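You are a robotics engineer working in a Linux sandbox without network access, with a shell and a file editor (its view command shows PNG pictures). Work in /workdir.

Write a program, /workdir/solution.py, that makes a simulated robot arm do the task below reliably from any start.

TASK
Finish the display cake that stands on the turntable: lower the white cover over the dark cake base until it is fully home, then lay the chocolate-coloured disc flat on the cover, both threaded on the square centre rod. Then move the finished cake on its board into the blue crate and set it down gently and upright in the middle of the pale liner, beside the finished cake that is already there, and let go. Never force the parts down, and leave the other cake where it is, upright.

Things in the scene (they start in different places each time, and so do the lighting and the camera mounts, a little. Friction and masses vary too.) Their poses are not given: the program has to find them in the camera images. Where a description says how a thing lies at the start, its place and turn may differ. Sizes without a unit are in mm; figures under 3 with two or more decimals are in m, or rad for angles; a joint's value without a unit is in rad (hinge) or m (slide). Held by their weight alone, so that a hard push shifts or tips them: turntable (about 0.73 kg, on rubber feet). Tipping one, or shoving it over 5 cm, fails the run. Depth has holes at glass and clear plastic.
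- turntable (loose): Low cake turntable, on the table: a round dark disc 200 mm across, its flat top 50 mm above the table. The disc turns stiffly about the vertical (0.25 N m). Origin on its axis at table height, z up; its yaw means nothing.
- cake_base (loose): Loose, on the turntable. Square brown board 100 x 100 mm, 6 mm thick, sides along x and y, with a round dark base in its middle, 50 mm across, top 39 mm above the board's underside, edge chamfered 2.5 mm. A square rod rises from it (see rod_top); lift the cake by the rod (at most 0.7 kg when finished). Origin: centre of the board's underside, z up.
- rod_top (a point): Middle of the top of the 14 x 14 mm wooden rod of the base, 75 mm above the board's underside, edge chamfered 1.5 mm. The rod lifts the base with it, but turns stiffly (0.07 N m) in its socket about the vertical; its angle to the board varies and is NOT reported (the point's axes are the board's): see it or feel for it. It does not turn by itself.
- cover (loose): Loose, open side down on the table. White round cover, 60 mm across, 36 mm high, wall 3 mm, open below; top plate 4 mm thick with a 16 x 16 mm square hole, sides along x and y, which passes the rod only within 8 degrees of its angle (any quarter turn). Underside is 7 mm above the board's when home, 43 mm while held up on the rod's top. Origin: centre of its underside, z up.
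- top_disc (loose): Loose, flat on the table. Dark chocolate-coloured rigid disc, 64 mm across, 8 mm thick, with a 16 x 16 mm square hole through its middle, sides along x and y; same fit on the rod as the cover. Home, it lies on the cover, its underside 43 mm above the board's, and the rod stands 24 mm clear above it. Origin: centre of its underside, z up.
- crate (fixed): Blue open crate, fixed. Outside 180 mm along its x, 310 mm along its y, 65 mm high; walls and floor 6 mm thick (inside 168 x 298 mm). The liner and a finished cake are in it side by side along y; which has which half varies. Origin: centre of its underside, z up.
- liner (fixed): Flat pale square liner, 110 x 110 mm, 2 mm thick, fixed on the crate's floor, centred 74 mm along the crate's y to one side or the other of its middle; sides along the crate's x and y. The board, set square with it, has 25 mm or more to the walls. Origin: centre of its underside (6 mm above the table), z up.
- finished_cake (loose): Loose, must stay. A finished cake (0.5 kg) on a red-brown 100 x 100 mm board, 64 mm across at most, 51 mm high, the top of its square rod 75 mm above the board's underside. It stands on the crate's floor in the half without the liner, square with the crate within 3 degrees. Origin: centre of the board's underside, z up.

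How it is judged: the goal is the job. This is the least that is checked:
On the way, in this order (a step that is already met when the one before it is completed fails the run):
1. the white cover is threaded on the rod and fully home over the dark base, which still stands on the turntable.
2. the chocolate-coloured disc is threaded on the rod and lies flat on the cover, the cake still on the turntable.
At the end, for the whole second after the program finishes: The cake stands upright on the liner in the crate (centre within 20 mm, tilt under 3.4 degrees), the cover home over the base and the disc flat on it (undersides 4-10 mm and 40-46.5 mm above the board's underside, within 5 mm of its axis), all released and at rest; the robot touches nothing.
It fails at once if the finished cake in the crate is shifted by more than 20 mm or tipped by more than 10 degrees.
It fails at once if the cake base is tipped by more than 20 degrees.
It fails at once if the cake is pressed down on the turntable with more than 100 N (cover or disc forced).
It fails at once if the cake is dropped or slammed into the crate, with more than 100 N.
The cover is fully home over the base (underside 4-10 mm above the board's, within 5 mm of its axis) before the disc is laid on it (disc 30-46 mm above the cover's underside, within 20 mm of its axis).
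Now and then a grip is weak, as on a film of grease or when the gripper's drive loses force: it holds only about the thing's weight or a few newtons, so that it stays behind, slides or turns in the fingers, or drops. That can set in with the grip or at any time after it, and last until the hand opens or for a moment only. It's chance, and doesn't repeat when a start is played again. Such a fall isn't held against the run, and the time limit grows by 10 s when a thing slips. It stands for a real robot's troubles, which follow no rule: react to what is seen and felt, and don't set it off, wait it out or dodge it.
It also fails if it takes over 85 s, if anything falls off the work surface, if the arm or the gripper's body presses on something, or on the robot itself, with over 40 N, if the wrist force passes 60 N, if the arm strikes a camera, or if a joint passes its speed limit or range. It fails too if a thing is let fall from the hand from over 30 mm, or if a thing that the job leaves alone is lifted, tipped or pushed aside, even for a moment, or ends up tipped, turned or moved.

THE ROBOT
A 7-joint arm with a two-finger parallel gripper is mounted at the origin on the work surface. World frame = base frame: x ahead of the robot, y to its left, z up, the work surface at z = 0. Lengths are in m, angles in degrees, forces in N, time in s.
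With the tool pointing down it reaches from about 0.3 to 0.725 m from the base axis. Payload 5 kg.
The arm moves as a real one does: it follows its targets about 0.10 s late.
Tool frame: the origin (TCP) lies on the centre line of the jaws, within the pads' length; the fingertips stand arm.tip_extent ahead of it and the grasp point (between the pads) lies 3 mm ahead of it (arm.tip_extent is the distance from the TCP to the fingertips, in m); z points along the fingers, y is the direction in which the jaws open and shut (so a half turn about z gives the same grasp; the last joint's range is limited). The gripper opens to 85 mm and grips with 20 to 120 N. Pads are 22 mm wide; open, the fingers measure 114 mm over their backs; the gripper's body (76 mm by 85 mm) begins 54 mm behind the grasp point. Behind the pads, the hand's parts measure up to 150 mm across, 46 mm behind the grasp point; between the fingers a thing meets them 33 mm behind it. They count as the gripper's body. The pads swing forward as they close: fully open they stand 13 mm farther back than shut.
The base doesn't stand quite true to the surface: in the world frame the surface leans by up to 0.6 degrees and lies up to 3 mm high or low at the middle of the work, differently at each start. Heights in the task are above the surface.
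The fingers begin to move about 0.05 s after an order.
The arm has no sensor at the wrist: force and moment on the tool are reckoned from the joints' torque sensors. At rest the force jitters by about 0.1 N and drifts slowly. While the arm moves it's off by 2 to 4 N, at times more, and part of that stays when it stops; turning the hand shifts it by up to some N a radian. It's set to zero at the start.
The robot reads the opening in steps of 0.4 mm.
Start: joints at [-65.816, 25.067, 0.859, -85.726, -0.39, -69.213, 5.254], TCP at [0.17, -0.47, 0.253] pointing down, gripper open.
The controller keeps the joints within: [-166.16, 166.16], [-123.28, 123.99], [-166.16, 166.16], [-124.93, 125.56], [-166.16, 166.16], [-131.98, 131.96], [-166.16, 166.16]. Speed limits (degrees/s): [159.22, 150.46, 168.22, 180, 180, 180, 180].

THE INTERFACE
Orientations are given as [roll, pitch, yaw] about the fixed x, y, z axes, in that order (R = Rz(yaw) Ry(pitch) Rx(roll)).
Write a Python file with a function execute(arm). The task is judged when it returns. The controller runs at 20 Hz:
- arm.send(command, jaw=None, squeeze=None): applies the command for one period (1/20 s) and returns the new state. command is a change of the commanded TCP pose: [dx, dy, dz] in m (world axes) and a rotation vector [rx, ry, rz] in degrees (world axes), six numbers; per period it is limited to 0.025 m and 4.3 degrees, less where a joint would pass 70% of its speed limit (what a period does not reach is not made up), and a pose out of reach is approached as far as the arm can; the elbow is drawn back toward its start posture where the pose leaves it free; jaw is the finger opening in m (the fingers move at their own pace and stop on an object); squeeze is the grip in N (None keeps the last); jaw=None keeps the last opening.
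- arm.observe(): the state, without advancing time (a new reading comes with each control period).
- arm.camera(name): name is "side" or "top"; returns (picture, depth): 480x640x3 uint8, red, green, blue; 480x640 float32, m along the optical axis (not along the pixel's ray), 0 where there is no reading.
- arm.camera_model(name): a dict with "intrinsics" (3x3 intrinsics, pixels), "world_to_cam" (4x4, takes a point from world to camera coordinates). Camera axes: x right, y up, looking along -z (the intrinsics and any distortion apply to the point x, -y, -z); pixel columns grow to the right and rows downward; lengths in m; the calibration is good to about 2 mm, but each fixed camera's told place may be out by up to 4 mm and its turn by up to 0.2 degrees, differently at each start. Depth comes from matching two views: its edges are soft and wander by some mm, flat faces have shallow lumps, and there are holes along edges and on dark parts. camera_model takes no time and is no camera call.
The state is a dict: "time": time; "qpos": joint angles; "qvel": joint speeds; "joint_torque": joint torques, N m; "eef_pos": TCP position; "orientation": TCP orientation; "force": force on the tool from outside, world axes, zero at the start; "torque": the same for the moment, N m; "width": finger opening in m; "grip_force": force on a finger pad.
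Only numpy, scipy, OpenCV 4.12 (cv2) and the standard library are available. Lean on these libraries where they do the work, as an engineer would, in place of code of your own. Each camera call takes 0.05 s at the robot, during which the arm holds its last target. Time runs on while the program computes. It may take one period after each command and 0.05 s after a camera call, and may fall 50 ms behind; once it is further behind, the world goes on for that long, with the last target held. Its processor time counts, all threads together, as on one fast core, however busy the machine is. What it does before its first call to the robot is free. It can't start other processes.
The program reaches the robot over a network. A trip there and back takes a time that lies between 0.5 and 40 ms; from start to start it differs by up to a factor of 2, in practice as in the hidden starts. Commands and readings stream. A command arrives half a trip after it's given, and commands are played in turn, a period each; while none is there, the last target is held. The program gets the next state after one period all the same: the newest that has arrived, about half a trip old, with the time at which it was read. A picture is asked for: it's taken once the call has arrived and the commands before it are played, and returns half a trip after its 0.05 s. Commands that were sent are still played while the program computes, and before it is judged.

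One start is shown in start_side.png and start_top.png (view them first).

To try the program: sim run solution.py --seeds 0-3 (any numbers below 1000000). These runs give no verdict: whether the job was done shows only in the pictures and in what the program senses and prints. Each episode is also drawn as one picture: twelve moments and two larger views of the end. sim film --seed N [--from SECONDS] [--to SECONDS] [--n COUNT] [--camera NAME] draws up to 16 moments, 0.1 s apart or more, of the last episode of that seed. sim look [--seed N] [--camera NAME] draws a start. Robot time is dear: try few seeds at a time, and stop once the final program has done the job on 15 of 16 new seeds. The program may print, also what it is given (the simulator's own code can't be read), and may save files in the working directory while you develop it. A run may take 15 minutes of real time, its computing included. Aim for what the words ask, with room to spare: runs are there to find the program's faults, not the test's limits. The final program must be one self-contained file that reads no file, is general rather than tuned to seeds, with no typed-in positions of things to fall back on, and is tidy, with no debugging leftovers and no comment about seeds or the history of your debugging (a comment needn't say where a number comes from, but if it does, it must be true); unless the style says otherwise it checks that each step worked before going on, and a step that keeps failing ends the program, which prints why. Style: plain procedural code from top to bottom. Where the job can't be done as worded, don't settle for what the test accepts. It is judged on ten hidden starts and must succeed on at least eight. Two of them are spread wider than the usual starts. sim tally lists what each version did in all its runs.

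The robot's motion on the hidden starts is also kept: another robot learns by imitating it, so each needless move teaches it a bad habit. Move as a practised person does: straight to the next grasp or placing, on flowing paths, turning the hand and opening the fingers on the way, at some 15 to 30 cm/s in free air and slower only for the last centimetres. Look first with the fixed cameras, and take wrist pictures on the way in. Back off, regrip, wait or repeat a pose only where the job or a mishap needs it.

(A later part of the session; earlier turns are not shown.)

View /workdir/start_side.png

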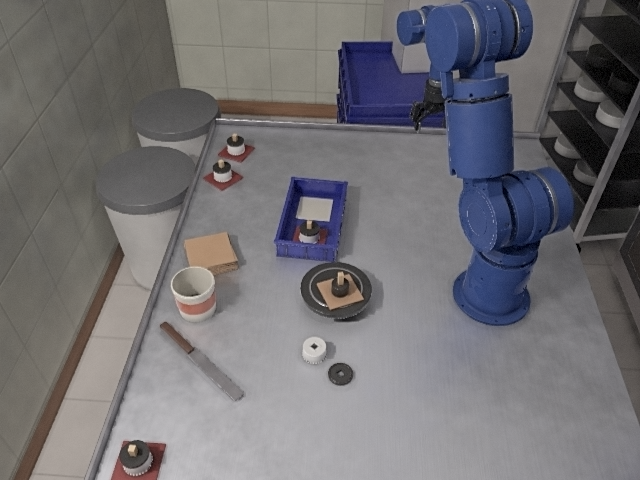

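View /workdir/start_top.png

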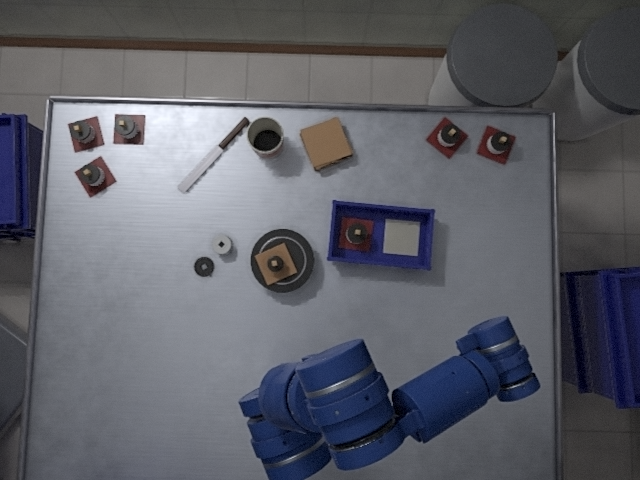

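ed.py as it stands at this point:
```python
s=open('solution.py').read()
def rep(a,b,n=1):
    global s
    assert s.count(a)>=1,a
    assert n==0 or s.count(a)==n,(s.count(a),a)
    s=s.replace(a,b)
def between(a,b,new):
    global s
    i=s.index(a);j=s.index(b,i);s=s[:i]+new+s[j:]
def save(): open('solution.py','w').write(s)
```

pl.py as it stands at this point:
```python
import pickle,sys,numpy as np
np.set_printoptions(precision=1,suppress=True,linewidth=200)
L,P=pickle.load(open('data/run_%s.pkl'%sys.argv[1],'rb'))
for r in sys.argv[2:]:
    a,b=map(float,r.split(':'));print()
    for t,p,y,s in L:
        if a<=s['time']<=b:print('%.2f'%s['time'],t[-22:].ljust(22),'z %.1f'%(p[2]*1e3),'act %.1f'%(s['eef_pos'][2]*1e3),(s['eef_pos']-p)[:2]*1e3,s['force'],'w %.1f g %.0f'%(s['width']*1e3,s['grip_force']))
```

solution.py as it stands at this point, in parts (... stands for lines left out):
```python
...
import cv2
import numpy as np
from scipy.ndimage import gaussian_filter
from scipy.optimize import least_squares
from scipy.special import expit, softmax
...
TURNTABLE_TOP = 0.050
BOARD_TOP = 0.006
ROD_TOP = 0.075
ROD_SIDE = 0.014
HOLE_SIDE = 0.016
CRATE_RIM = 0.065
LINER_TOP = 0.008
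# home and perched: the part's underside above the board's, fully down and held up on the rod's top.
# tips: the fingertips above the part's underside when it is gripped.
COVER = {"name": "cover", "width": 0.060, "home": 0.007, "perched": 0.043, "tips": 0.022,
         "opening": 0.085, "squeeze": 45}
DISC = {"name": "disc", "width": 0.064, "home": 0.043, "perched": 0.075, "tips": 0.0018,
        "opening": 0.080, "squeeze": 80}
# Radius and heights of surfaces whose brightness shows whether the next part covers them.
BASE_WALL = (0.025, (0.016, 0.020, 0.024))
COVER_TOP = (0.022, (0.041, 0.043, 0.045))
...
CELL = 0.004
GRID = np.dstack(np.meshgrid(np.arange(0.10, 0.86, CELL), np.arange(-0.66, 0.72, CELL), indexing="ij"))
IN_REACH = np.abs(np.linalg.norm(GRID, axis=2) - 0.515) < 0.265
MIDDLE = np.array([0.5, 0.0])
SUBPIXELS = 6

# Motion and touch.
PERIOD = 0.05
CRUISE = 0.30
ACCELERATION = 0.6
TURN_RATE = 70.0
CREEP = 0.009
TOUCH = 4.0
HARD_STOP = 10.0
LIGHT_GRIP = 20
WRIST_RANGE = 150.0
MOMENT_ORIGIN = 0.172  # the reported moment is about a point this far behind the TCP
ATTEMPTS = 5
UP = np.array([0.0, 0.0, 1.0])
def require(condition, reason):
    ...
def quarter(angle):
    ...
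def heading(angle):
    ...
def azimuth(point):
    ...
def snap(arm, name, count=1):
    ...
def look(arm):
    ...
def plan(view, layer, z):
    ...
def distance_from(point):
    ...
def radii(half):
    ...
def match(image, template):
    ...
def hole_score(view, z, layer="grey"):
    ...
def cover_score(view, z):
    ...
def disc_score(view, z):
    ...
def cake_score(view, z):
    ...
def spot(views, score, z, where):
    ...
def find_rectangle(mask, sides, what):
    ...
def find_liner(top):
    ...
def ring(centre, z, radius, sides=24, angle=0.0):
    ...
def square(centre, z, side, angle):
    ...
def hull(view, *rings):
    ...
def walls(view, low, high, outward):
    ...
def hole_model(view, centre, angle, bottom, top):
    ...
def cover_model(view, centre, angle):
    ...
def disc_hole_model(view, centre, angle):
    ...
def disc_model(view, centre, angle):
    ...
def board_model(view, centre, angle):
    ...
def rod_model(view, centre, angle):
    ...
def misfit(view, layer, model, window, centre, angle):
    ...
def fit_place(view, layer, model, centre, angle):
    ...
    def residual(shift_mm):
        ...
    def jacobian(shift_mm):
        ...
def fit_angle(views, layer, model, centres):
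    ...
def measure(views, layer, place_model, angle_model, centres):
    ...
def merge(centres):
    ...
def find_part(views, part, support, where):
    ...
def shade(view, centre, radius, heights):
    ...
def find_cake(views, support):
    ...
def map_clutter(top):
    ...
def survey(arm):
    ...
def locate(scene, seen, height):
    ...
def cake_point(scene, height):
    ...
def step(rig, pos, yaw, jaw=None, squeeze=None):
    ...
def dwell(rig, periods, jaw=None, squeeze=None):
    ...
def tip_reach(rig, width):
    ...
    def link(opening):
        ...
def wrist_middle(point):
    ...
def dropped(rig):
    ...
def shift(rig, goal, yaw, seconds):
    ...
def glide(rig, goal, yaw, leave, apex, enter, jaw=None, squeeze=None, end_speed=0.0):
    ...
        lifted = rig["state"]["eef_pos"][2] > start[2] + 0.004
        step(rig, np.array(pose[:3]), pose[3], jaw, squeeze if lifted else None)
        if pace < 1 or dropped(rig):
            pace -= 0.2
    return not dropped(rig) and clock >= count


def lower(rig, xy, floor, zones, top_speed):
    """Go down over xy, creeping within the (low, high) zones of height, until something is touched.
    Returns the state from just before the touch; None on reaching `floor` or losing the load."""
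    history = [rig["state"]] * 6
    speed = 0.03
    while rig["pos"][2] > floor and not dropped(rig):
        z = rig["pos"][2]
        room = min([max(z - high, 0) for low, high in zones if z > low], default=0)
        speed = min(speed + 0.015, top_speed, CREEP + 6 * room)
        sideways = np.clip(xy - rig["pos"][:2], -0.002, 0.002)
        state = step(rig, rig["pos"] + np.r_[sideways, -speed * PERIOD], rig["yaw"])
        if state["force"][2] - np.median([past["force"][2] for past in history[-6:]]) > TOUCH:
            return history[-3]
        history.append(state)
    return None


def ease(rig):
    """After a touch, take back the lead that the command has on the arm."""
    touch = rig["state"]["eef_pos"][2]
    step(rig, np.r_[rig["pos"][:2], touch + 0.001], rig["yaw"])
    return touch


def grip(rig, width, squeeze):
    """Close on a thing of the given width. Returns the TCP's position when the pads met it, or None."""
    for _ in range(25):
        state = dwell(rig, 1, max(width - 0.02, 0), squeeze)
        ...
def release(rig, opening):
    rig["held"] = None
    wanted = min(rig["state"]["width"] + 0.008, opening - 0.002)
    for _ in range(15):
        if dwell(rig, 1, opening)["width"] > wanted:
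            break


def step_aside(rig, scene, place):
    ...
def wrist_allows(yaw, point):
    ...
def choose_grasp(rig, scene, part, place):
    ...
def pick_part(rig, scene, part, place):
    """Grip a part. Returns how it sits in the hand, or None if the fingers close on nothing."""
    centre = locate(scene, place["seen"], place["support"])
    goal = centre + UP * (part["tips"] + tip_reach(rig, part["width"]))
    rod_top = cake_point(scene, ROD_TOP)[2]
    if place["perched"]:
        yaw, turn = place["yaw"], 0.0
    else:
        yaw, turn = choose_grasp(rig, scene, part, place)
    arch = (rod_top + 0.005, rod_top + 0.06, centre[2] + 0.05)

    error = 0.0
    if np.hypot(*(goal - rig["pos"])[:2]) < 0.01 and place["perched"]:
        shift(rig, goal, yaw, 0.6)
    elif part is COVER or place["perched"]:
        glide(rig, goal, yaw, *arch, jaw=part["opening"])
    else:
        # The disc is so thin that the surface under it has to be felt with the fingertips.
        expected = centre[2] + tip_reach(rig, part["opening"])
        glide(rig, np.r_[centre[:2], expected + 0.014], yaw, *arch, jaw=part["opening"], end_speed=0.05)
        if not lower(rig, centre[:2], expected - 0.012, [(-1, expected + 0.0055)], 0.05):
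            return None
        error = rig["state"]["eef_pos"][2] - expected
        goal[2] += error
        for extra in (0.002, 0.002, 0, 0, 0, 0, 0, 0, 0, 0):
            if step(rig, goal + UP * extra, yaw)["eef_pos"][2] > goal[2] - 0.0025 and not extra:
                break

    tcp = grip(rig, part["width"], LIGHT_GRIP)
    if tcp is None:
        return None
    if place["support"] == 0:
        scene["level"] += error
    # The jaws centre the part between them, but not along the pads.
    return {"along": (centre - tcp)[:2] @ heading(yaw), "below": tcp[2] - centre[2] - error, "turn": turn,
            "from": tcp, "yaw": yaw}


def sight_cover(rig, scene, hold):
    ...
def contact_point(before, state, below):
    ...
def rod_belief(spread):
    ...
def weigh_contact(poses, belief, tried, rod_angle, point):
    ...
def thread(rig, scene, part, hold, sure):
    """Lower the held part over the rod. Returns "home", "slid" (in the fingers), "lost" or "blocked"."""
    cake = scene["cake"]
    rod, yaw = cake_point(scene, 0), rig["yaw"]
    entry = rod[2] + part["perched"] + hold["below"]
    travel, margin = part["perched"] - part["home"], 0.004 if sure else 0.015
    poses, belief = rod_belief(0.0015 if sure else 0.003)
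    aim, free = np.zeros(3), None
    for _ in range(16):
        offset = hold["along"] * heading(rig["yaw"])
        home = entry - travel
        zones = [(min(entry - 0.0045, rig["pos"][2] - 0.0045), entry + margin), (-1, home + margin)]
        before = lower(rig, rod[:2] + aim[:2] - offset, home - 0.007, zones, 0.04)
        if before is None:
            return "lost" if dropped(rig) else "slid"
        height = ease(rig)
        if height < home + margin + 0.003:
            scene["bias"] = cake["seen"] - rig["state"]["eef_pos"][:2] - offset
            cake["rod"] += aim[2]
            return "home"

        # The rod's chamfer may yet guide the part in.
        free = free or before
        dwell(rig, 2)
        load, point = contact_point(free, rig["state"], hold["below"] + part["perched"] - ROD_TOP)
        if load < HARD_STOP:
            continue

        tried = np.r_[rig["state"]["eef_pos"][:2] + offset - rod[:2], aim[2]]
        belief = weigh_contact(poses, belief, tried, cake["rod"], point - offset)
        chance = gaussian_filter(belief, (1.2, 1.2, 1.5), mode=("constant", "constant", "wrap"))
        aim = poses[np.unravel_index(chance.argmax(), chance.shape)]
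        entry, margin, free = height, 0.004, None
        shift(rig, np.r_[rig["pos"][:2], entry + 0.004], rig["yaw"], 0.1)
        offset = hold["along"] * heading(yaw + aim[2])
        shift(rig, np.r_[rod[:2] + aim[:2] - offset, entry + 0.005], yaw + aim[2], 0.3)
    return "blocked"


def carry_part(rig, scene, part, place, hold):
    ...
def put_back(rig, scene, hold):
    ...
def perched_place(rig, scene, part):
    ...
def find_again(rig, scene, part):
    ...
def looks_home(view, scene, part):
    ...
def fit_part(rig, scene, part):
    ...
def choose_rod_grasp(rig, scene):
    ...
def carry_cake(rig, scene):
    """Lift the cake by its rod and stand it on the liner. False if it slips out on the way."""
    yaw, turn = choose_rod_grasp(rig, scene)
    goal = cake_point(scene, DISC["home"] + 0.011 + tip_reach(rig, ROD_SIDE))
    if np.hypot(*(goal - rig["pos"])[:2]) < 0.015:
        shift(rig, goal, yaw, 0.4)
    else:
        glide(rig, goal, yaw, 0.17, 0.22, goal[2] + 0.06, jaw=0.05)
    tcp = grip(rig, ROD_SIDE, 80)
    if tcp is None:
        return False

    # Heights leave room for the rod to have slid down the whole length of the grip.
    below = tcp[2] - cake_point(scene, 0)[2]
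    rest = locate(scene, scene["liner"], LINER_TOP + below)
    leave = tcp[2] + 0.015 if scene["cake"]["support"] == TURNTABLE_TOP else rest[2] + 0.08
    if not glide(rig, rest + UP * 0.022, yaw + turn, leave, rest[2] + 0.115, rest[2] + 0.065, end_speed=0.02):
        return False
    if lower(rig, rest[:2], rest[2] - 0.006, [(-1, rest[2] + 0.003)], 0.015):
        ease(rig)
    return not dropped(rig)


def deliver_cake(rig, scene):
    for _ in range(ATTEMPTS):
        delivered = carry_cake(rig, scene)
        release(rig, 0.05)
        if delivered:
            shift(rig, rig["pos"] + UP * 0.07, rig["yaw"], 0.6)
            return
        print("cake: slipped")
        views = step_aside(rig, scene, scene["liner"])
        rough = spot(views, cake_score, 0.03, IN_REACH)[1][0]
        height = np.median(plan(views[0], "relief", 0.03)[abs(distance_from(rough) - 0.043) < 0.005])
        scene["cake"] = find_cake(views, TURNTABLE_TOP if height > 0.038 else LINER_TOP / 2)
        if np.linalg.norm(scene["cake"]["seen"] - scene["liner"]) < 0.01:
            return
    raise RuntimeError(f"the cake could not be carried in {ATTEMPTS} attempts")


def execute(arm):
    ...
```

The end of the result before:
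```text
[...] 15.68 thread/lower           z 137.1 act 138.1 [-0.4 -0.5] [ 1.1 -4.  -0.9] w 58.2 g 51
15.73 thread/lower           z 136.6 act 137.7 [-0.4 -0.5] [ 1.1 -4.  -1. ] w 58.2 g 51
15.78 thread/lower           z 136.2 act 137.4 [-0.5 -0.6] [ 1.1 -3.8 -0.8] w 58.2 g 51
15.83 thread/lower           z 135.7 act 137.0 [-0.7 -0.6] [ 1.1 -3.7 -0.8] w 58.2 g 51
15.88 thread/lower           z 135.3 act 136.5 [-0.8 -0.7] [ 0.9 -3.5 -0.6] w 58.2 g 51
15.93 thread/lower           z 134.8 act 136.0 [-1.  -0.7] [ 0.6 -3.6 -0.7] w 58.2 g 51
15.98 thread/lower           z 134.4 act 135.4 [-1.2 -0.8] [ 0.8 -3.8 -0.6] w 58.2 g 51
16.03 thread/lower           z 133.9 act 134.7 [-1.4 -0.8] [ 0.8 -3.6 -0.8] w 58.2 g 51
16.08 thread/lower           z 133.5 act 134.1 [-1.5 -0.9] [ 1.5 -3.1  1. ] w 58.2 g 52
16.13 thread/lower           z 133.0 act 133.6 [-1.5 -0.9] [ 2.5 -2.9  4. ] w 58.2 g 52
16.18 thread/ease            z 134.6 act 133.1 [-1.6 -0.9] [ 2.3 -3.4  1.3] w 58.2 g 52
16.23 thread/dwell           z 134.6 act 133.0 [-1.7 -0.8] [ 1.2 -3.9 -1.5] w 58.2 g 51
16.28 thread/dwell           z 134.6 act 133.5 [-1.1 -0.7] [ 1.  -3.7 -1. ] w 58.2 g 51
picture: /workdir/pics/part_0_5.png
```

```bash
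cd /workdir; python3 - <<'E'
import ed
from ed import rep,between,save
rep('TOUCH = 4.0','TOUCH = 3.0')
rep('def lower(rig, xy, floor, zones, top_speed):','def lower(rig, xy, floor, zones, top_speed, creep=CREEP):')
rep('top_speed, CREEP + 6 * room)','top_speed, creep + 6 * room)')
rep('''        sideways = np.clip(xy - rig["pos"][:2], -0.002, 0.002)
''','''        # Leaning against the sideways error helps the joints over their friction.
        lean = np.clip(0.7 * (xy - rig["state"]["eef_pos"][:2]), -0.001, 0.001)
        sideways = np.clip(xy + lean - rig["pos"][:2], -0.002, 0.002)
''')
rep('[(-1, expected + 0.0055)], 0.05):','[(-1, expected + 0.0045)], 0.05, creep=0.007):')
between('def ease(','def grip(','''def ease(rig):
    """After a touch, take back the lead that the command has on the arm."""
    step(rig, np.r_[rig["pos"][:2], rig["state"]["eef_pos"][2] + 0.001], rig["yaw"])


''')
rep('''        height = ease(rig)
        if height < home + margin + 0.003:
''','''        height = rig["state"]["eef_pos"][2]
        if height < home + margin + 0.003:
            ease(rig)
''')
rep('''        free = free or before
        dwell(rig, 2)
''','''        free = free or before
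        if rig["state"]["force"][2] - free["force"][2] > HARD_STOP:
            ease(rig)
        dwell(rig, 2)
''')
save()
E
cat > fault.py <<'E'

_F={'604_125':'offs1','477_19':'offs2','565_72':'cake','664_143':'loosecover','522_3':'loosedisc','598_157':'dropcover','465_16':'dropdisc','611_11':'dropcake'}
_done=set()
def _once(k):
    if k in _done:return False
    _done.add(k);return True
_th=thread
def thread(rig,scene,part,hold,sure):
    f=_F.get(_id[0]);n=part['name']
    e={('offs1','cover'):(4,-3,0),('offs1','disc'):(0,0,22),('offs2','cover'):(-1,2,-30),('offs2','disc'):(-3,4,10),('loosecover','cover'):(3.5,0,0),('loosedisc','disc'):(0,3.5,0)}.get((f,n))
    if e and _once(n):
        print('INJECT',f,n,e);scene['bias']=scene['bias']-np.array(e[:2])*1e-3;scene['cake']['rod']+=e[2]
        shift(rig,rig['pos']+[e[0]*1e-3,e[1]*1e-3,0],rig['yaw']+e[2],.5)
        if f.startswith('loose'):
            ent=cake_point(scene,part['perched'])[2]+hold['below']
            _hook[0]=lambda rig,j,s:((part['width']+.002,20) if rig['state']['eef_pos'][2]<ent+.002 else (j,s))
    r=_th(rig,scene,part,hold,sure);_hook[0]=None
    return r
_gl=glide
def glide(rig,goal,*a,**k):
    f=_F.get(_id[0]);h=rig['held']
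    if (f,h) in(('cake',ROD_SIDE),('dropcover',.06),('dropdisc',.064),('dropcake',ROD_SIDE)) and _once('g'):
        st=rig['pos'].copy();c=[0];print('INJECT',f)
        def hook(rig,j,s):
            p=rig['state']['eef_pos']
            if c[0] or (p[2]>st[2]+.008 if f=='cake' else np.linalg.norm((p-st)[:2])>.03 if f!='dropcake' else np.linalg.norm((p-goal)[:2])<.012):c[0]+=1
            return (h+.008,s) if 0<c[0]<5 else (max(h-.02,0),s) if c[0]==5 else (j,s)
        _hook[0]=hook
    r=_gl(rig,goal,*a,**k);_hook[0]=None
    return r
E
cat > r.sh <<'E'
sim run $1 --seeds $2 | sed "s/array//g; s/'//g; s/np.float32//g; s/(forces.*limit)//; s/zones, ([^)]*),//" | grep -v "printed\|drawn"
E
cat solution.py wrap.py fault.py > devf.py; sh r.sh devf.py 6,8,9,10,11,12
```

```text
seed 6: ran (32.47 s, 0.53 s of it while the program computed)
  peaks : {wrist_N: 42.73, joint_speed: 0.32}
      0.0 survey (604_125, ([-3.5,  0.3]))
      4.7 pick_part (along 0.3 below 39.5 yaw -55 turn -22 level 0.0 w 59.3, dFz 11 dFxy 2)
      6.7 sight_cover (True, ([-0.2,  0. ]), along 0.3)
    INJECT offs1 cover (4, -3, 0)
      8.5 lower (touch, z 131.7,  xyerr, ([-0.5, -0. ]))
      8.6 contact_point (21, ([-8.2,  8.1]))
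      8.6 weigh_contact (tried, ([-0.2, -0.7,  0. ]), point, ([-8.3,  8.4]))
      9.6 lower (touch, z 130.9,  xyerr, ([ 1.1, -2.2]))
      9.7 contact_point (12, ([-7.7,  7.1]))
      9.7 weigh_contact (tried, ([-0.6, -0.5,  0. ]), point, ([-7.8,  7.4]))
     10.8 lower (touch, z 130.5,  xyerr, ([ 1.3, -1.2]))
     10.9 contact_point (13, ([-3.3,  6.5]))
     10.9 weigh_contact (tried, ([-0.3,  0.4, -3. ]), point, ([-3.3,  6.8]))
     11.5 lower (touch, z 130.9,  xyerr, ([ 1.7, -0.3]))
     11.6 contact_point (8, ([0.1, 2.4]))
     12.0 lower (touch, z 130.2,  xyerr, ([ 0.5, -0.6]))
     12.2 contact_point (13, ([-2.8,  5.4]))
     12.2 weigh_contact (tried, ([-1.8,  1.1,  0. ]), point, ([-2.9,  5.7]))
     14.9 lower (touch, z 96.0,  xyerr, ([-0.1, -0.7]))
     14.9 thread (home, ([-2.5,  0.6]), dFz 45 dFxy 8)
     15.1 looks_home (np.True_, 34, 87, 96)
     18.0 lower (touch, z 12.9,  xyerr, ([-1.1, -0.9]))
     18.8 pick_part (along -0.3 below 17.9 yaw -55 turn -23 level 2.2 w 62.5, dFz 36 dFxy 14)
    INJECT offs1 disc (0, 0, 22)
     22.1 lower (touch, z 145.3,  xyerr, ([-1.3,  0.7]))
     22.2 contact_point (1, ([49.4, 15.8]))
     22.6 lower (touch, z 144.1,  xyerr, ([0.8, 0.2]))
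     22.7 contact_point (5, ([61.7, -0.1]))
     22.8 lower (touch, z 143.7,  xyerr, ([ 0.8, -0.3]))
     22.9 contact_point (0, ([128.5, -10.5]))
     23.0 lower (touch, z 142.0,  xyerr, ([ 0.4, -0.6]))
     23.1 contact_point (5, ([32.9,  4.7]))
     24.7 lower (touch, z 113.7,  xyerr, ([ 0.2, -0.3]))
     24.8 thread (home, ([-2.7,  0.8]), dFz 23 dFxy 3)
     30.4 lower (touch, z 83.9,  xyerr, ([-0.3, -0.3]))
     30.4 carry_cake (True, dFz 39 dFxy 6)
    The finished cake stands on the liner.
    q7 [  5.3 100.6] end err [ 1.  -0.1 -6.2] [-179.9   -0.   -59. ] -58.9
seed 8: ran (29.77 s, 0.52 s of it while the program computed)
  peaks : {wrist_N: 47.3, joint_speed: 0.37}
      0.0 survey (477_19, ([-6. , -3.4]))
      5.2 pick_part (along -0.5 below 40.1 yaw -100 turn 25 level 0.0 w 59.0, dFz 15 dFxy 5)
      7.4 sight_cover (True, ([-2.9, -0.6]), along -1.9)
    INJECT offs2 cover (-1, 2, -30)
      9.5 lower (touch, z 132.5,  xyerr, ([0., 0.]))
      9.6 contact_point (8, ([  0.3, -13.5]))
      9.8 lower (touch, z 131.3,  xyerr, ([ 0.7, -0.5]))
      9.9 contact_point (2, ([  3.7, -26.3]))
     11.8 lower (touch, z 97.3,  xyerr, ([ 0. , -0.3]))
     11.8 thread (home, ([-2. , -2.3]), dFz 37 dFxy 5)
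     12.0 looks_home (np.True_, 34, 72, 106)
     15.5 lower (touch, z 9.2,  xyerr, ([-0.6, -0.4]))
     16.2 pick_part (along -0.2 below 17.7 yaw -55 turn -49 level 0.1 w 62.5, dFz 57 dFxy 10)
    INJECT offs2 disc (-3, 4, 10)
     19.8 lower (touch, z 143.2,  xyerr, ([-0.2, -0.3]))
     20.0 contact_point (20, ([ 9.5, -2.5]))
     20.0 weigh_contact (tried, ([-0. , -0.4,  0. ]), point, ([ 9.5, -2.8]))
     22.7 lower (touch, z 111.3,  xyerr, ([-0.4, -0.4]))
     22.8 thread (home, ([-0.2, -5.8]), dFz 41 dFxy 5)
     27.7 lower (touch, z 83.4,  xyerr, ([-0.1, -0.1]))
     27.7 carry_cake (True, dFz 33 dFxy 5)
    The finished cake stands on the liner.
    q7 [  5.3 139. ] end err [ 1.5 -0.3 -6.2] [-179.8   -0.1  -55.7] -55.7
seed 9: ran (35.33 s, 1.36 s of it while the program computed)
  peaks : {wrist_N: 28.01, joint_speed: 0.22}
      0.0 survey (565_72, ([-4.4, -5.4]))
      5.8 pick_part (along -0.7 below 40.3 yaw -85 turn 3 level 0.0 w 59.0, dFz 10 dFxy 2)
      7.7 sight_cover (True, ([0.6, 0.1]), along -1.1)
     10.8 lower (touch, z 96.9,  xyerr, ([-0.1,  0.2]))
     10.8 thread (home, ([0.7, 0. ]), dFz 30 dFxy 6)
     11.0 looks_home (np.True_, 57, 174, 182)
     14.3 lower (touch, z 8.4,  xyerr, ([-1., -1.]))
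     15.1 pick_part (along -0.2 below 17.8 yaw -75 turn -8 level -0.4 w 62.5, dFz 32 dFxy 4)
     19.5 lower (touch, z 111.7,  xyerr, ([-0.1,  0.5]))
     19.6 thread (home, ([ 0.8, -0.4]), dFz 6 dFxy 1)
    INJECT cake
     21.7 carry_cake (False, dFz 0 dFxy 3)
    cake: slipped
     33.2 lower (touch, z 85.5,  xyerr, ([-0.1, -0.5]))
     33.3 carry_cake (True, dFz 28 dFxy 5)
    The finished cake stands on the liner.
    q7 [  5.3 120.2] end err [ 0.1 -0.2 -6.2] [-179.9    0.  -127. ] -127.0
seed 10: stopped at 15.25 s: the arm or the grippers body pressed on something with over 40 N (gripper body on cover_c4) (15.25 s, 0.42 s of it while the program computed)
  peaks : {wrist_N: 34.32, joint_speed: 0.27}
      0.0 survey (664_143, ([-3.9,  5.1]))
      5.1 pick_part (along -0.7 below 39.9 yaw -60 turn -29 level 0.0 w 59.0, dFz 13 dFxy 2)
      7.2 sight_cover (True, ([-2.5,  0. ]), along 0.5)
    INJECT loosecover cover (3.5, 0, 0)
      9.7 lower (touch, z 117.7,  xyerr, ([-0.7,  0.4]))
      9.8 contact_point (7, ([ -5. , -21.5]))
     10.5 lower (touch, z 113.9,  xyerr, ([-0.3, -1. ]))
     10.6 contact_point (0, ([  16. , -205.6]))
     10.8 lower (touch, z 106.5,  xyerr, ([-0.2, -0.2]))
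     10.9 contact_point (12, ([-34.2,   5.9]))
     10.9 weigh_contact (tried, ([-0.6, -0.1,  0. ]), point, ([-34.2,   6.4]))
     12.1 lower (touch, z 106.0,  xyerr, ([ 0.9, -0.2]))
     12.2 contact_point (6, ([-35.2,  21.5]))
     12.3 lower (touch, z 105.4,  xyerr, ([1.4, 0.1]))
     12.4 contact_point (21, ([-28.2,   7.3]))
     12.4 weigh_contact (tried, ([2.7, 0.1, 0. ]), point, ([-28.2,   7.8]))
     13.1 lower (touch, z 104.6,  xyerr, ([ 1.5, -1.7]))
     13.2 contact_point (10, ([ -9.2, -13.9]))
     13.2 weigh_contact (tried, ([ 1.3, -0.1,  0. ]), point, ([ -9.3, -13.4]))
     15.2 lower (touch, z 85.9,  xyerr, ([-1. ,  0.9]))
    q7 [  5.3 115.2] end err [-1.7  1.   3.1] [179.9   0.  -94.4] -94.5
seed 11: ran (40.72 s, 1.39 s of it while the program computed)
  peaks : {wrist_N: 30.43, joint_speed: 0.22}
      0.0 survey (522_3, ([ 2.7, -4.3]))
      4.8 pick_part (along -0.2 below 39.9 yaw -55 turn -52 level 0.0 w 59.0, dFz 14 dFxy 5)
    The cover is not home yet (fell).
     12.5 pick_part (along -0.4 below 39.9 yaw -50 turn -53 level 0.0 w 59.0, dFz 14 dFxy 4)
     14.7 sight_cover (True, ([-0.3,  2.2]), along 0.9)
     17.5 lower (touch, z 99.1,  xyerr, ([ 0.3, -0.3]))
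     17.6 thread (home, ([-0.7,  2.3]), dFz 2 dFxy 2)
     17.7 looks_home (np.True_, 23, 54, 85)
     21.4 lower (touch, z 7.0,  xyerr, ([-0.4, -1. ]))
     22.1 pick_part (along -0.3 below 17.8 yaw -110 turn 11 level -2.7 w 62.5, dFz 33 dFxy 6)
    INJECT loosedisc disc (0, 3.5, 0)
     27.9 lower (none, z 103.0,  xyerr, ([ 0.6, -0. ]))
     27.9 thread (slid, ([-0.7, -1.2]), dFz 2 dFxy 2)
     28.0 looks_home (np.False_, 23, 57, 71)
    The disc is not home yet (slid).
     29.0 pick_part None
    The disc is not home yet (missed).
     38.6 lower (touch, z 83.1,  xyerr, ([0.6, 0. ]))
     38.7 carry_cake (True, dFz 16 dFxy 4)
    The finished cake stands on the liner.
    q7 [  5.3 143.4] end err [-1.1 -1.1 -5.8] [179.9  -0.1 -55.7] -55.6
seed 12: ran (44.85 s, 1.97 s of it while the program computed)
  peaks : {wrist_N: 51.09, joint_speed: 0.29}
      0.0 survey (598_157, ([ 9.5, -5.2]))
      6.3 pick_part (along -0.9 below 39.9 yaw -55 turn -20 level 0.0 w 59.0, dFz 11 dFxy 3)
    INJECT dropcover
    The cover is not home yet (fell).
     14.9 pick_part (along -0.7 below 40.1 yaw -65 turn -13 level 0.0 w 59.0, dFz 14 dFxy 3)
     16.9 sight_cover (True, ([1. , 0.2]), along -1.0)
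     20.0 lower (touch, z 98.1,  xyerr, ([ 0.8, -0.4]))
     20.0 thread (home, ([0.6, 1.1]), dFz 3 dFxy 2)
     20.2 looks_home (np.True_, 15, 68, 155)
     23.3 lower (touch, z 10.2,  xyerr, ([-0.5, -0.5]))
     24.0 pick_part (along -0.2 below 17.4 yaw -20 turn -17 level 1.0 w 62.5, dFz 63 dFxy 28)
    The disc is not home yet (fell).
     31.9 lower (touch, z 10.2,  xyerr, ([ 0.4, -0.2]))
     32.6 pick_part (along -0.2 below 17.7 yaw -25 turn -22 level 1.0 w 62.5, dFz 36 dFxy 7)
     36.9 lower (touch, z 112.4,  xyerr, ([-0.4, -0.4]))
     37.0 thread (home, ([1. , 1.6]), dFz 40 dFxy 6)
     42.7 lower (touch, z 87.4,  xyerr, ([-0.2, -0.6]))
     42.8 carry_cake (True, dFz 20 dFxy 3)
    The finished cake stands on the liner.
    q7 [  0.6 106.6] end err [-1.9 -2.9 -5.8] [179.7  -0.1 -45.6] -45.3
6 run
```

```bash
cd /workdir; python3 pl.py 598_157 22.4:24.7; python3 pl.py 477_19 15.0:15.8; python3 pl.py 522_3 4.7:5.4
```

```text

22.43 pick_part/lower        z 18.5 act 26.2 [ 2.8 -1.4] [-0.4  0.6 -0.4] w 80.2 g 0
22.48 pick_part/lower        z 16.7 act 22.9 [ 1.7 -1.5] [-0.6 -0.3 -0.7] w 80.2 g 0
22.52 pick_part/lower        z 15.5 act 20.4 [ 0.5 -1. ] [-0.3 -1.3 -0.8] w 80.2 g 0
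22.57 pick_part/lower        z 14.6 act 18.3 [-0.7 -0.6] [-0.6 -1.3 -1. ] w 80.2 g 0
22.62 pick_part/lower        z 14.0 act 16.5 [-2.1 -0.6] [-0.9 -1.  -0.9] w 80.2 g 0
22.68 pick_part/lower        z 13.6 act 15.1 [-3.3 -1.3] [-0.4 -0.8 -1.2] w 80.2 g 0
22.73 pick_part/lower        z 13.2 act 13.9 [-3.8 -2.3] [-1.2 -1.4 -0.8] w 80.2 g 0
22.77 pick_part/lower        z 12.9 act 13.4 [-3.3 -2.7] [-1.5 -1.1 -0.5] w 80.2 g 0
22.82 pick_part/lower        z 12.5 act 13.3 [-2.2 -2.2] [-1.1 -1.  -0.5] w 80.2 g 0
22.88 pick_part/lower        z 12.2 act 13.3 [-0.9 -1.3] [-1.3 -0.8 -0.2] w 80.2 g 0
22.93 pick_part/lower        z 11.8 act 13.1 [ 0.4 -0.3] [-1.3 -0.8 -0.3] w 80.2 g 0
22.98 pick_part/lower        z 11.5 act 12.8 [0.8 0.2] [-1.6 -1.  -0.3] w 80.2 g 0
23.02 pick_part/lower        z 11.1 act 12.6 [0.7 0.4] [-1.7 -1.  -0.2] w 80.2 g 0
23.07 pick_part/lower        z 10.8 act 12.4 [0.5 0.2] [-1.7 -1.1 -0.1] w 80.2 g 0
23.12 pick_part/lower        z 10.4 act 12.1 [ 0.2 -0.3] [-1.9 -1.2 -0.1] w 80.2 g 0
23.18 pick_part/lower        z 10.1 act 11.6 [-0.4 -0.9] [-1.6 -1.1 -0.3] w 80.2 g 0
23.23 pick_part/lower        z 9.7 act 11.0 [-1.1 -1.3] [-1.7 -1.  -0.7] w 80.2 g 0
23.27 pick_part/lower        z 9.4 act 10.5 [-1.4 -1.4] [-1.6 -1.5 -0.4] w 80.2 g 0
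23.32 pick_part/lower        z 9.0 act 10.2 [-1.1 -1. ] [-14.9  -6.2  25.5] w 80.2 g 13
23.38 pick_part              z 19.0 act 10.0 [-0.5 -0.5] [-29.2  -7.4  62.2] w 80.2 g 31
23.43 pick_part              z 19.0 act 10.4 [-0.5 -0.5] [-4.6 -3.   1.1] w 80.2 g 1
23.48 pick_part              z 17.0 act 11.6 [-0.1 -0.2] [-1.5 -1.4 -0.9] w 80.2 g 0
23.52 pick_part              z 17.0 act 12.9 [0.  0.1] [-1.  -1.2 -0.4] w 80.2 g 0
23.57 pick_part              z 17.0 act 13.6 [0.  0.2] [-1.2 -1.  -0.5] w 80.2 g 0
23.62 pick_part              z 17.0 act 14.0 [-0.2  0. ] [-1.2 -0.9 -0.9] w 80.2 g 0
23.68 pick_part              z 17.0 act 14.3 [-0.4 -0.3] [-1.  -0.8 -0.9] w 80.2 g 0
23.73 pick_part              z 17.0 act 14.7 [-0.5 -0.4] [-1.  -0.8 -1.1] w 80.2 g 0
23.77 pick_part/dwell        z 17.0 act 15.3 [-0.4 -0.5] [-0.4 -0.5 -1.4] w 80.2 g 0
23.82 pick_part/dwell        z 17.0 act 15.9 [-0.2 -0.4] [-0.5 -0.5 -1.5] w 75.5 g 0
23.88 pick_part/dwell        z 17.0 act 16.4 [-0.  -0.4] [-0.4 -0.4 -1.1] w 68.8 g 0
23.93 pick_part/dwell        z 17.0 act 16.9 [ 0.1 -0.3] [-1.8 -0.1 11.8] w 62.9 g 19
23.98 pick_part/dwell        z 17.0 act 17.2 [ 0.3 -0.2] [ 0.2 -0.1 -2.5] w 62.5 g 22
24.02 glide                  z 17.9 act 17.4 [ 0.3 -0.1] [-0.4 -0.5 -3. ] w 62.5 g 22
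24.07 glide                  z 19.9 act 17.6 [ 0.3 -0. ] [ 0.4  0.1 -3. ] w 62.5 g 22
24.12 glide                  z 23.4 act 18.0 [-0.4 -0.5] [ 0.1 -0.3 -3.3] w 62.5 g 22
24.18 glide                  z 28.4 act 19.5 [-1.  -0.8] [-0.5  0.  -3.6] w 62.5 g 22
24.23 glide                  z 34.8 act 22.4 [-1.4 -1.1] [-0.9  0.  -3.2] w 62.5 g 22
24.27 glide                  z 42.7 act 27.1 [-1.6 -1.1] [-1.   0.4 -2.2] w 62.9 g 13
24.32 glide                  z 51.9 act 33.6 [-1.5 -1.1] [-0.3  0.  -1. ] w 60.9 g 0
24.38 glide                  z 62.6 act 41.7 [-1.5 -0.9] [-0.3 -0.8 -1.1] w 53.4 g 0
24.43 glide                  z 72.2 act 51.2 [-1.7 -0.7] [-1.2 -1.1 -0.9] w 46.0 g 0
24.48 glide                  z 79.9 act 61.6 [-1.5 -0.4] [-1.5 -1.7  0.5] w 44.0 g 0
24.52 glide                  z 85.4 act 71.9 [-0.9  0.2] [-0.7 -0.5  1. ] w 44.0 g 0
24.57 glide                  z 88.2 act 81.0 [0.4 0.8] [-1.1  0.2  0.7] w 44.0 g 0
24.62 glide                  z 88.2 act 87.9 [1.8 1.3] [-0.6  0.4  1.8] w 44.0 g 0
24.68 dwell                  z 88.2 act 91.7 [2.8 1.5] [-0.2  0.6  2.3] w 44.0 g 0

15.01 pick_part/lower        z 10.6 act 11.9 [1.1 0.4] [ 1.5  0.6 -1.3] w 80.2 g 0
15.06 pick_part/lower        z 10.3 act 12.0 [1.9 0. ] [ 1.4  0.4 -1.4] w 80.2 g 0
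15.11 pick_part/lower        z 9.9 act 12.0 [ 2.4 -0.4] [ 1.5  0.2 -1.2] w 80.2 g 0
15.16 pick_part/lower        z 9.6 act 12.1 [ 2.7 -0.4] [ 1.6  0.2 -0.7] w 80.2 g 0
15.21 pick_part/lower        z 9.2 act 11.8 [ 2.5 -0.2] [ 1.7  0.3 -0.7] w 80.2 g 0
15.26 pick_part/lower        z 8.9 act 11.5 [2.  0.1] [ 1.8  0.4 -0.4] w 80.2 g 0
15.31 pick_part/lower        z 8.5 act 11.2 [1.1 0.4] [ 1.2  0.5 -0.5] w 80.2 g 0
15.36 pick_part/lower        z 8.2 act 10.8 [0.4 0.4] [ 1.5  0.7 -0.4] w 80.2 g 0
15.41 pick_part/lower        z 7.8 act 10.0 [-0.2  0.1] [ 1.8  0.5 -0.7] w 80.2 g 0
15.46 pick_part/lower        z 7.5 act 9.2 [-0.8 -0.4] [ 0.5  5.  30.1] w 80.2 g 15
15.51 pick_part              z 18.0 act 9.1 [-0.5 -0.3] [-8.7  3.  55.7] w 80.2 g 28
15.56 pick_part              z 18.0 act 9.2 [-0.6 -0.3] [ 0.9 -0.6 26. ] w 80.2 g 13
15.61 pick_part              z 16.0 act 9.4 [-0.8 -0.1] [3.1 0.5 0.1] w 80.2 g 0
15.66 pick_part              z 16.0 act 9.4 [-1.6 -0.1] [ 1.3  0.3 -1. ] w 80.2 g 0
15.71 pick_part              z 16.0 act 9.4 [-2.2 -0.2] [ 2.   0.4 -0.4] w 80.2 g 0
15.76 pick_part              z 16.0 act 9.5 [-2.6 -0.5] [ 2.   0.5 -0.8] w 80.2 g 0

4.73 pick_part/dwell        z 38.1 act 39.2 [-0.7 -0.7] [ 4.2  2.  15.9] w 59.0 g 18
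4.78 pick_part/dwell        z 38.1 act 39.3 [-1.1 -0.9] [ 3.8  0.8 11.7] w 59.0 g 19
4.83 glide                  z 39.1 act 39.3 [-1.3 -1.1] [3.3 0.4 8.3] w 59.0 g 20
4.88 glide                  z 41.0 act 39.3 [-1.7 -1.2] [ 2.2 -0.1  1.5] w 59.0 g 22
4.93 glide                  z 44.6 act 39.4 [-2.  -1.1] [ 1.3 -0.5 -0.3] w 59.0 g 22
4.98 glide                  z 49.7 act 39.7 [-1.5 -0.6] [ 2.1 -0.3 -0.3] w 59.3 g 8
5.03 glide                  z 56.2 act 40.9 [-2.2 -0.9] [ 1.7 -0.3 -0.8] w 59.3 g 6
5.08 glide                  z 64.1 act 44.0 [-3.4 -1.3] [ 0.5 -0.8 -0.8] w 59.3 g 5
5.13 glide                  z 73.5 act 49.8 [-3.7 -1.3] [ 0.2 -0.5 -0.5] w 59.0 g 0
5.18 glide                  z 84.3 act 58.2 [-3.3 -0.8] [ 0.5 -1.  -0.2] w 51.9 g 0
5.23 glide                  z 94.0 act 68.2 [-2.8 -0.2] [ 0.8 -0.6 -0.6] w 44.4 g 0
5.28 glide                  z 101.8 act 79.1 [-2.2  0.5] [ 0.9 -0.4 -0.1] w 40.1 g 0
5.33 glide                  z 107.2 act 89.8 [-1.2  1.2] [-0.6 -0.5 -0. ] w 40.1 g 0
5.38 glide                  z 110.1 act 99.1 [0.  1.5] [-0.2 -0.5  1.6] w 40.1 g 0
```

```bash
cd /workdir; python3 - <<'E'
import ed
from ed import rep,between,save
rep('''        # Leaning against the sideways error helps the joints over their friction.
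        lean = np.clip(0.7 * (xy - rig["state"]["eef_pos"][:2]), -0.001, 0.001)
        sideways = np.clip(xy + lean - rig["pos"][:2], -0.002, 0.002)
''','''        sideways = np.clip(xy - rig["pos"][:2], -0.002, 0.002)
''')
rep('"tips": 0.022','"tips": 0.024')
rep('dwell(rig, 1, opening)["width"]','dwell(rig, 1, opening, LIGHT_GRIP)["width"]')
rep('''        zones = [(min(entry - 0.0045, rig["pos"][2] - 0.0045), entry + margin), (-1, home + margin)]
        before = lower(rig, rod[:2] + aim[:2] - offset, home - 0.007, zones, 0.04)
''','''        zones = [(min(entry, rig["pos"][2]) - 0.0045, entry + margin), (-1, home + margin)]
        before = lower(rig, rod[:2] + aim[:2] - offset, home - 0.007, zones, 0.025 if free else 0.04)
''')
rep('''            continue

        tried''','''            continue
        if height < entry - 0.008:
            return "slid"

        tried''')
rep('''        entry, margin, free = height, 0.004, None
        shift(rig, np.r_[rig["pos"][:2], entry + 0.004], rig["yaw"], 0.1)
''','''        entry, margin, free = (height if height > entry else entry), 0.004, None
        shift(rig, np.r_[rig["pos"][:2], entry + 0.005], rig["yaw"], 0.1)
''')
rep('entry, margin, free = (height if height > entry else entry), 0.004, None','entry, margin, free = max(height, entry - 0.002), 0.004, None')
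rep('entry + 0.005], yaw + aim[2], 0.3)','entry + 0.009], yaw + aim[2], 0.4)')
rep('rest[2] + 0.115','rest[2] + 0.105')
rep('''        scene["cake"] = find_cake(views, TURNTABLE_TOP if height > 0.038 else LINER_TOP / 2)
''','''        in_crate = np.linalg.norm(rough[:2] - scene["liner"]) < 0.1
        scene["cake"] = find_cake(views, LINER_TOP if in_crate else TURNTABLE_TOP if height > 0.033 else 0.0)
''')
rep('print("cake: slipped")','print("The cake slipped out of the fingers.")')
save()
E
cat solution.py wrap.py fault.py > devf.py; sh r.sh devf.py 1,2,6,10
```

```text
seed 1: ran (37.34 s, 1.59 s of it while the program computed)
  peaks : {wrist_N: 29.48, joint_speed: 0.27}
      0.0 survey (465_16, ([-5.3, -0.3]))
      5.8 pick_part (along -0.9 below 42.0 yaw -60 turn -45 level 0.0 w 59.0, dFz 13 dFxy 2)
      8.4 sight_cover (True, ([-3.1, -0.2]), along 0.8)
     11.4 lower (touch, z 99.6,  xyerr, ([ 0.1, -0.3]))
     11.5 thread (home, ([-3.2,  0.1]), dFz 3 dFxy 3)
     11.6 looks_home (np.True_, 45, 172, 176)
     15.0 lower (touch, z 9.5,  xyerr, ([ 0.1, -0.3]))
     15.7 pick_part (along -0.2 below 17.8 yaw -115 turn 10 level -0.6 w 62.5, dFz 17 dFxy 5)
    INJECT dropdisc
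    The disc is not home yet (fell).
     25.1 lower (touch, z 9.8,  xyerr, ([ 0.2, -0.7]))
     25.8 pick_part (along -0.8 below 17.3 yaw -115 turn 7 level -0.5 w 62.5, dFz 23 dFxy 3)
     30.0 lower (touch, z 111.7,  xyerr, ([ 0.1, -0.4]))
     30.0 thread (home, ([-3.3,  0.5]), dFz 34 dFxy 6)
     35.2 lower (touch, z 82.0,  xyerr, ([ 0.1, -0.7]))
     35.3 carry_cake (True, dFz 19 dFxy 3)
    The finished cake stands on the liner.
    q7 [  5.3 142.9] end err [-0.7 -1.5 -5.5] [179.9  -0.4 -93.6] -93.6
seed 2: stopped at 25.16 s: the force at the wrist passed 60 N (25.16 s, 0.58 s of it while the program computed)
  peaks : {wrist_N: 60.04, joint_speed: 0.32}
      0.0 survey (611_11, ([4.5, 5.1]))
      5.6 pick_part (along -0.3 below 42.0 yaw -95 turn 16 level 0.0 w 59.0, dFz 16 dFxy 3)
      7.9 sight_cover (True, ([3.3, 0.4]), along 1.1)
     10.9 lower (touch, z 100.0,  xyerr, ([ 0. , -0.3]))
     10.9 thread (home, ([3.2, 0.8]), dFz 18 dFxy 2)
     11.1 looks_home (np.True_, 44, 181, 182)
     14.6 lower (touch, z 12.8,  xyerr, ([-0.5, -1. ]))
     15.3 pick_part (along -0.3 below 17.7 yaw -75 turn -3 level 0.3 w 62.5, dFz 17 dFxy 3)
     20.3 lower (touch, z 111.7,  xyerr, ([ 0.1, -0.1]))
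     20.4 thread (home, ([3.1, 0.9]), dFz 18 dFxy 5)
    INJECT dropcake
     24.7 carry_cake (False, dFz 67 dFxy 16)
    q7 [-22.2 126.6] end err [-0.9 -2.4  4.4] [179.5   0.  -13.5] -13.7
seed 6: ran (31.48 s, 0.5 s of it while the program computed)
  peaks : {wrist_N: 27.77, joint_speed: 0.32}
      0.0 survey (604_125, ([-3.5,  0.3]))
      4.6 pick_part (along 0.3 below 41.5 yaw -55 turn -22 level 0.0 w 59.3, dFz 13 dFxy 2)
      6.7 sight_cover (True, ([-0.4, -0.1]), along 0.4)
    INJECT offs1 cover (4, -3, 0)
      8.5 lower (touch, z 133.9,  xyerr, ([ 0.2, -0.5]))
      8.6 contact_point (12, ([-11.3,   5.6]))
      8.6 weigh_contact (tried, ([ 0.3, -0.5,  0. ]), point, ([-11.4,   6. ]))
     10.3 lower (touch, z 133.8,  xyerr, ([0.9, 0.2]))
     10.4 contact_point (27, ([-5.7,  6.5]))
     10.4 weigh_contact (tried, ([-0.6,  1.1, -3. ]), point, ([-5.7,  6.9]))
     13.5 lower (touch, z 98.0,  xyerr, ([ 0.2, -0.4]))
     13.5 thread (home, ([-2.2,  1.1]), dFz 31 dFxy 5)
     13.7 looks_home (np.True_, 34, 87, 95)
     16.6 lower (touch, z 13.1,  xyerr, ([-0.4, -1. ]))
     17.3 pick_part (along -0.3 below 17.9 yaw -55 turn -20 level 2.5 w 62.5, dFz 22 dFxy 6)
    INJECT offs1 disc (0, 0, 22)
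     20.9 lower (touch, z 144.5,  xyerr, ([ 0.7, -0.9]))
     21.0 contact_point (9, ([14.7, -5.6]))
     21.2 lower (touch, z 143.7,  xyerr, ([ 1.1, -1. ]))
     21.3 contact_point (1, ([88.8, -6.2]))
     21.8 lower (touch, z 142.8,  xyerr, ([-0.1, -0.3]))
     21.9 contact_point (4, ([13.7,  3.2]))
     23.7 lower (touch, z 114.1,  xyerr, ([ 0.1, -0.3]))
     23.8 thread (home, ([-2.2,  1.4]), dFz 20 dFxy 4)
     29.4 lower (touch, z 84.1,  xyerr, ([ 0.2, -0.3]))
     29.4 carry_cake (True, dFz 16 dFxy 3)
    The finished cake stands on the liner.
    q7 [  5.3 100.4] end err [ 0.4 -0.1 -6.2] [-179.9   -0.   -56. ] -55.9
seed 10: ran (39.44 s, 0.55 s of it while the program computed)
  peaks : {wrist_N: 48.92, joint_speed: 0.27}
      0.0 survey (664_143, ([-3.9,  5.1]))
      5.2 pick_part (along -0.7 below 41.9 yaw -60 turn -29 level 0.0 w 59.0, dFz 14 dFxy 3)
      7.3 sight_cover (True, ([-2.1, -0.1]), along 0.3)
    INJECT loosecover cover (3.5, 0, 0)
     11.3 lower (touch, z 95.1,  xyerr, ([0. , 0.1]))
     11.3 thread (home, ([-5.7, -0. ]), dFz 7 dFxy 2)
     11.5 looks_home (np.False_, 75, 71, 177)
    The cover is not home yet (home).
     12.4 pick_part (along -0.7 below 42.6 yaw -89 turn 0 level 0.0 w 59.7, dFz 7 dFxy 2)
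     14.1 lower (touch, z 132.9,  xyerr, ([0. , 0.5]))
     14.3 contact_point (13, ([ -4.1, -12.1]))
     14.3 weigh_contact (tried, ([0.1, 0.5, 0. ]), point, ([ -4.1, -12.8]))
     16.0 lower (touch, z 133.2,  xyerr, ([ 1.8, -2.1]))
     16.1 contact_point (52, ([-6.6,  1.2]))
     16.1 weigh_contact (tried, ([ 2. , -4.2,  3. ]), point, ([-6.5,  0.5]))
     17.7 lower (touch, z 133.2,  xyerr, ([ 0.8, -0.4]))
     17.8 contact_point (33, ([-7.9,  0.3]))
     17.8 weigh_contact (tried, ([ 0.1, -3.6,  0. ]), point, ([-7.9, -0.4]))
     19.4 lower (touch, z 132.7,  xyerr, ([ 0.7, -0. ]))
     19.6 contact_point (27, ([-4.8,  8.9]))
     19.6 weigh_contact (tried, ([-1.7, -3.2,  0. ]), point, ([-4.7,  8.2]))
     21.0 lower (touch, z 132.3,  xyerr, ([-0.1,  1. ]))
     21.1 contact_point (0, ([ 15.3, -32.8]))
     23.2 lower (touch, z 97.5,  xyerr, ([0. , 0.5]))
     23.2 thread (home, ([-3.3,  1.1]), dFz 49 dFxy 7)
     23.4 looks_home (np.True_, 75, 168, 182)
     26.5 lower (touch, z 14.0,  xyerr, ([-0.2, -0.5]))
     27.2 pick_part (along -1.7 below 17.1 yaw -100 turn 15 level 1.4 w 62.5, dFz 26 dFxy 4)
     31.9 lower (touch, z 112.1,  xyerr, ([ 0.1, -0.3]))
     31.9 thread (home, ([-3.4,  1.4]), dFz 17 dFxy 3)
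     37.3 lower (touch, z 84.4,  xyerr, ([0.3, 0.1]))
     37.4 carry_cake (True, dFz 17 dFxy 4)
    The finished cake stands on the liner.
    q7 [  5.3 142.4] end err [ 0.1 -1.2 -6.1] [-179.9   -0.1  -94.5] -94.2
4 run
```

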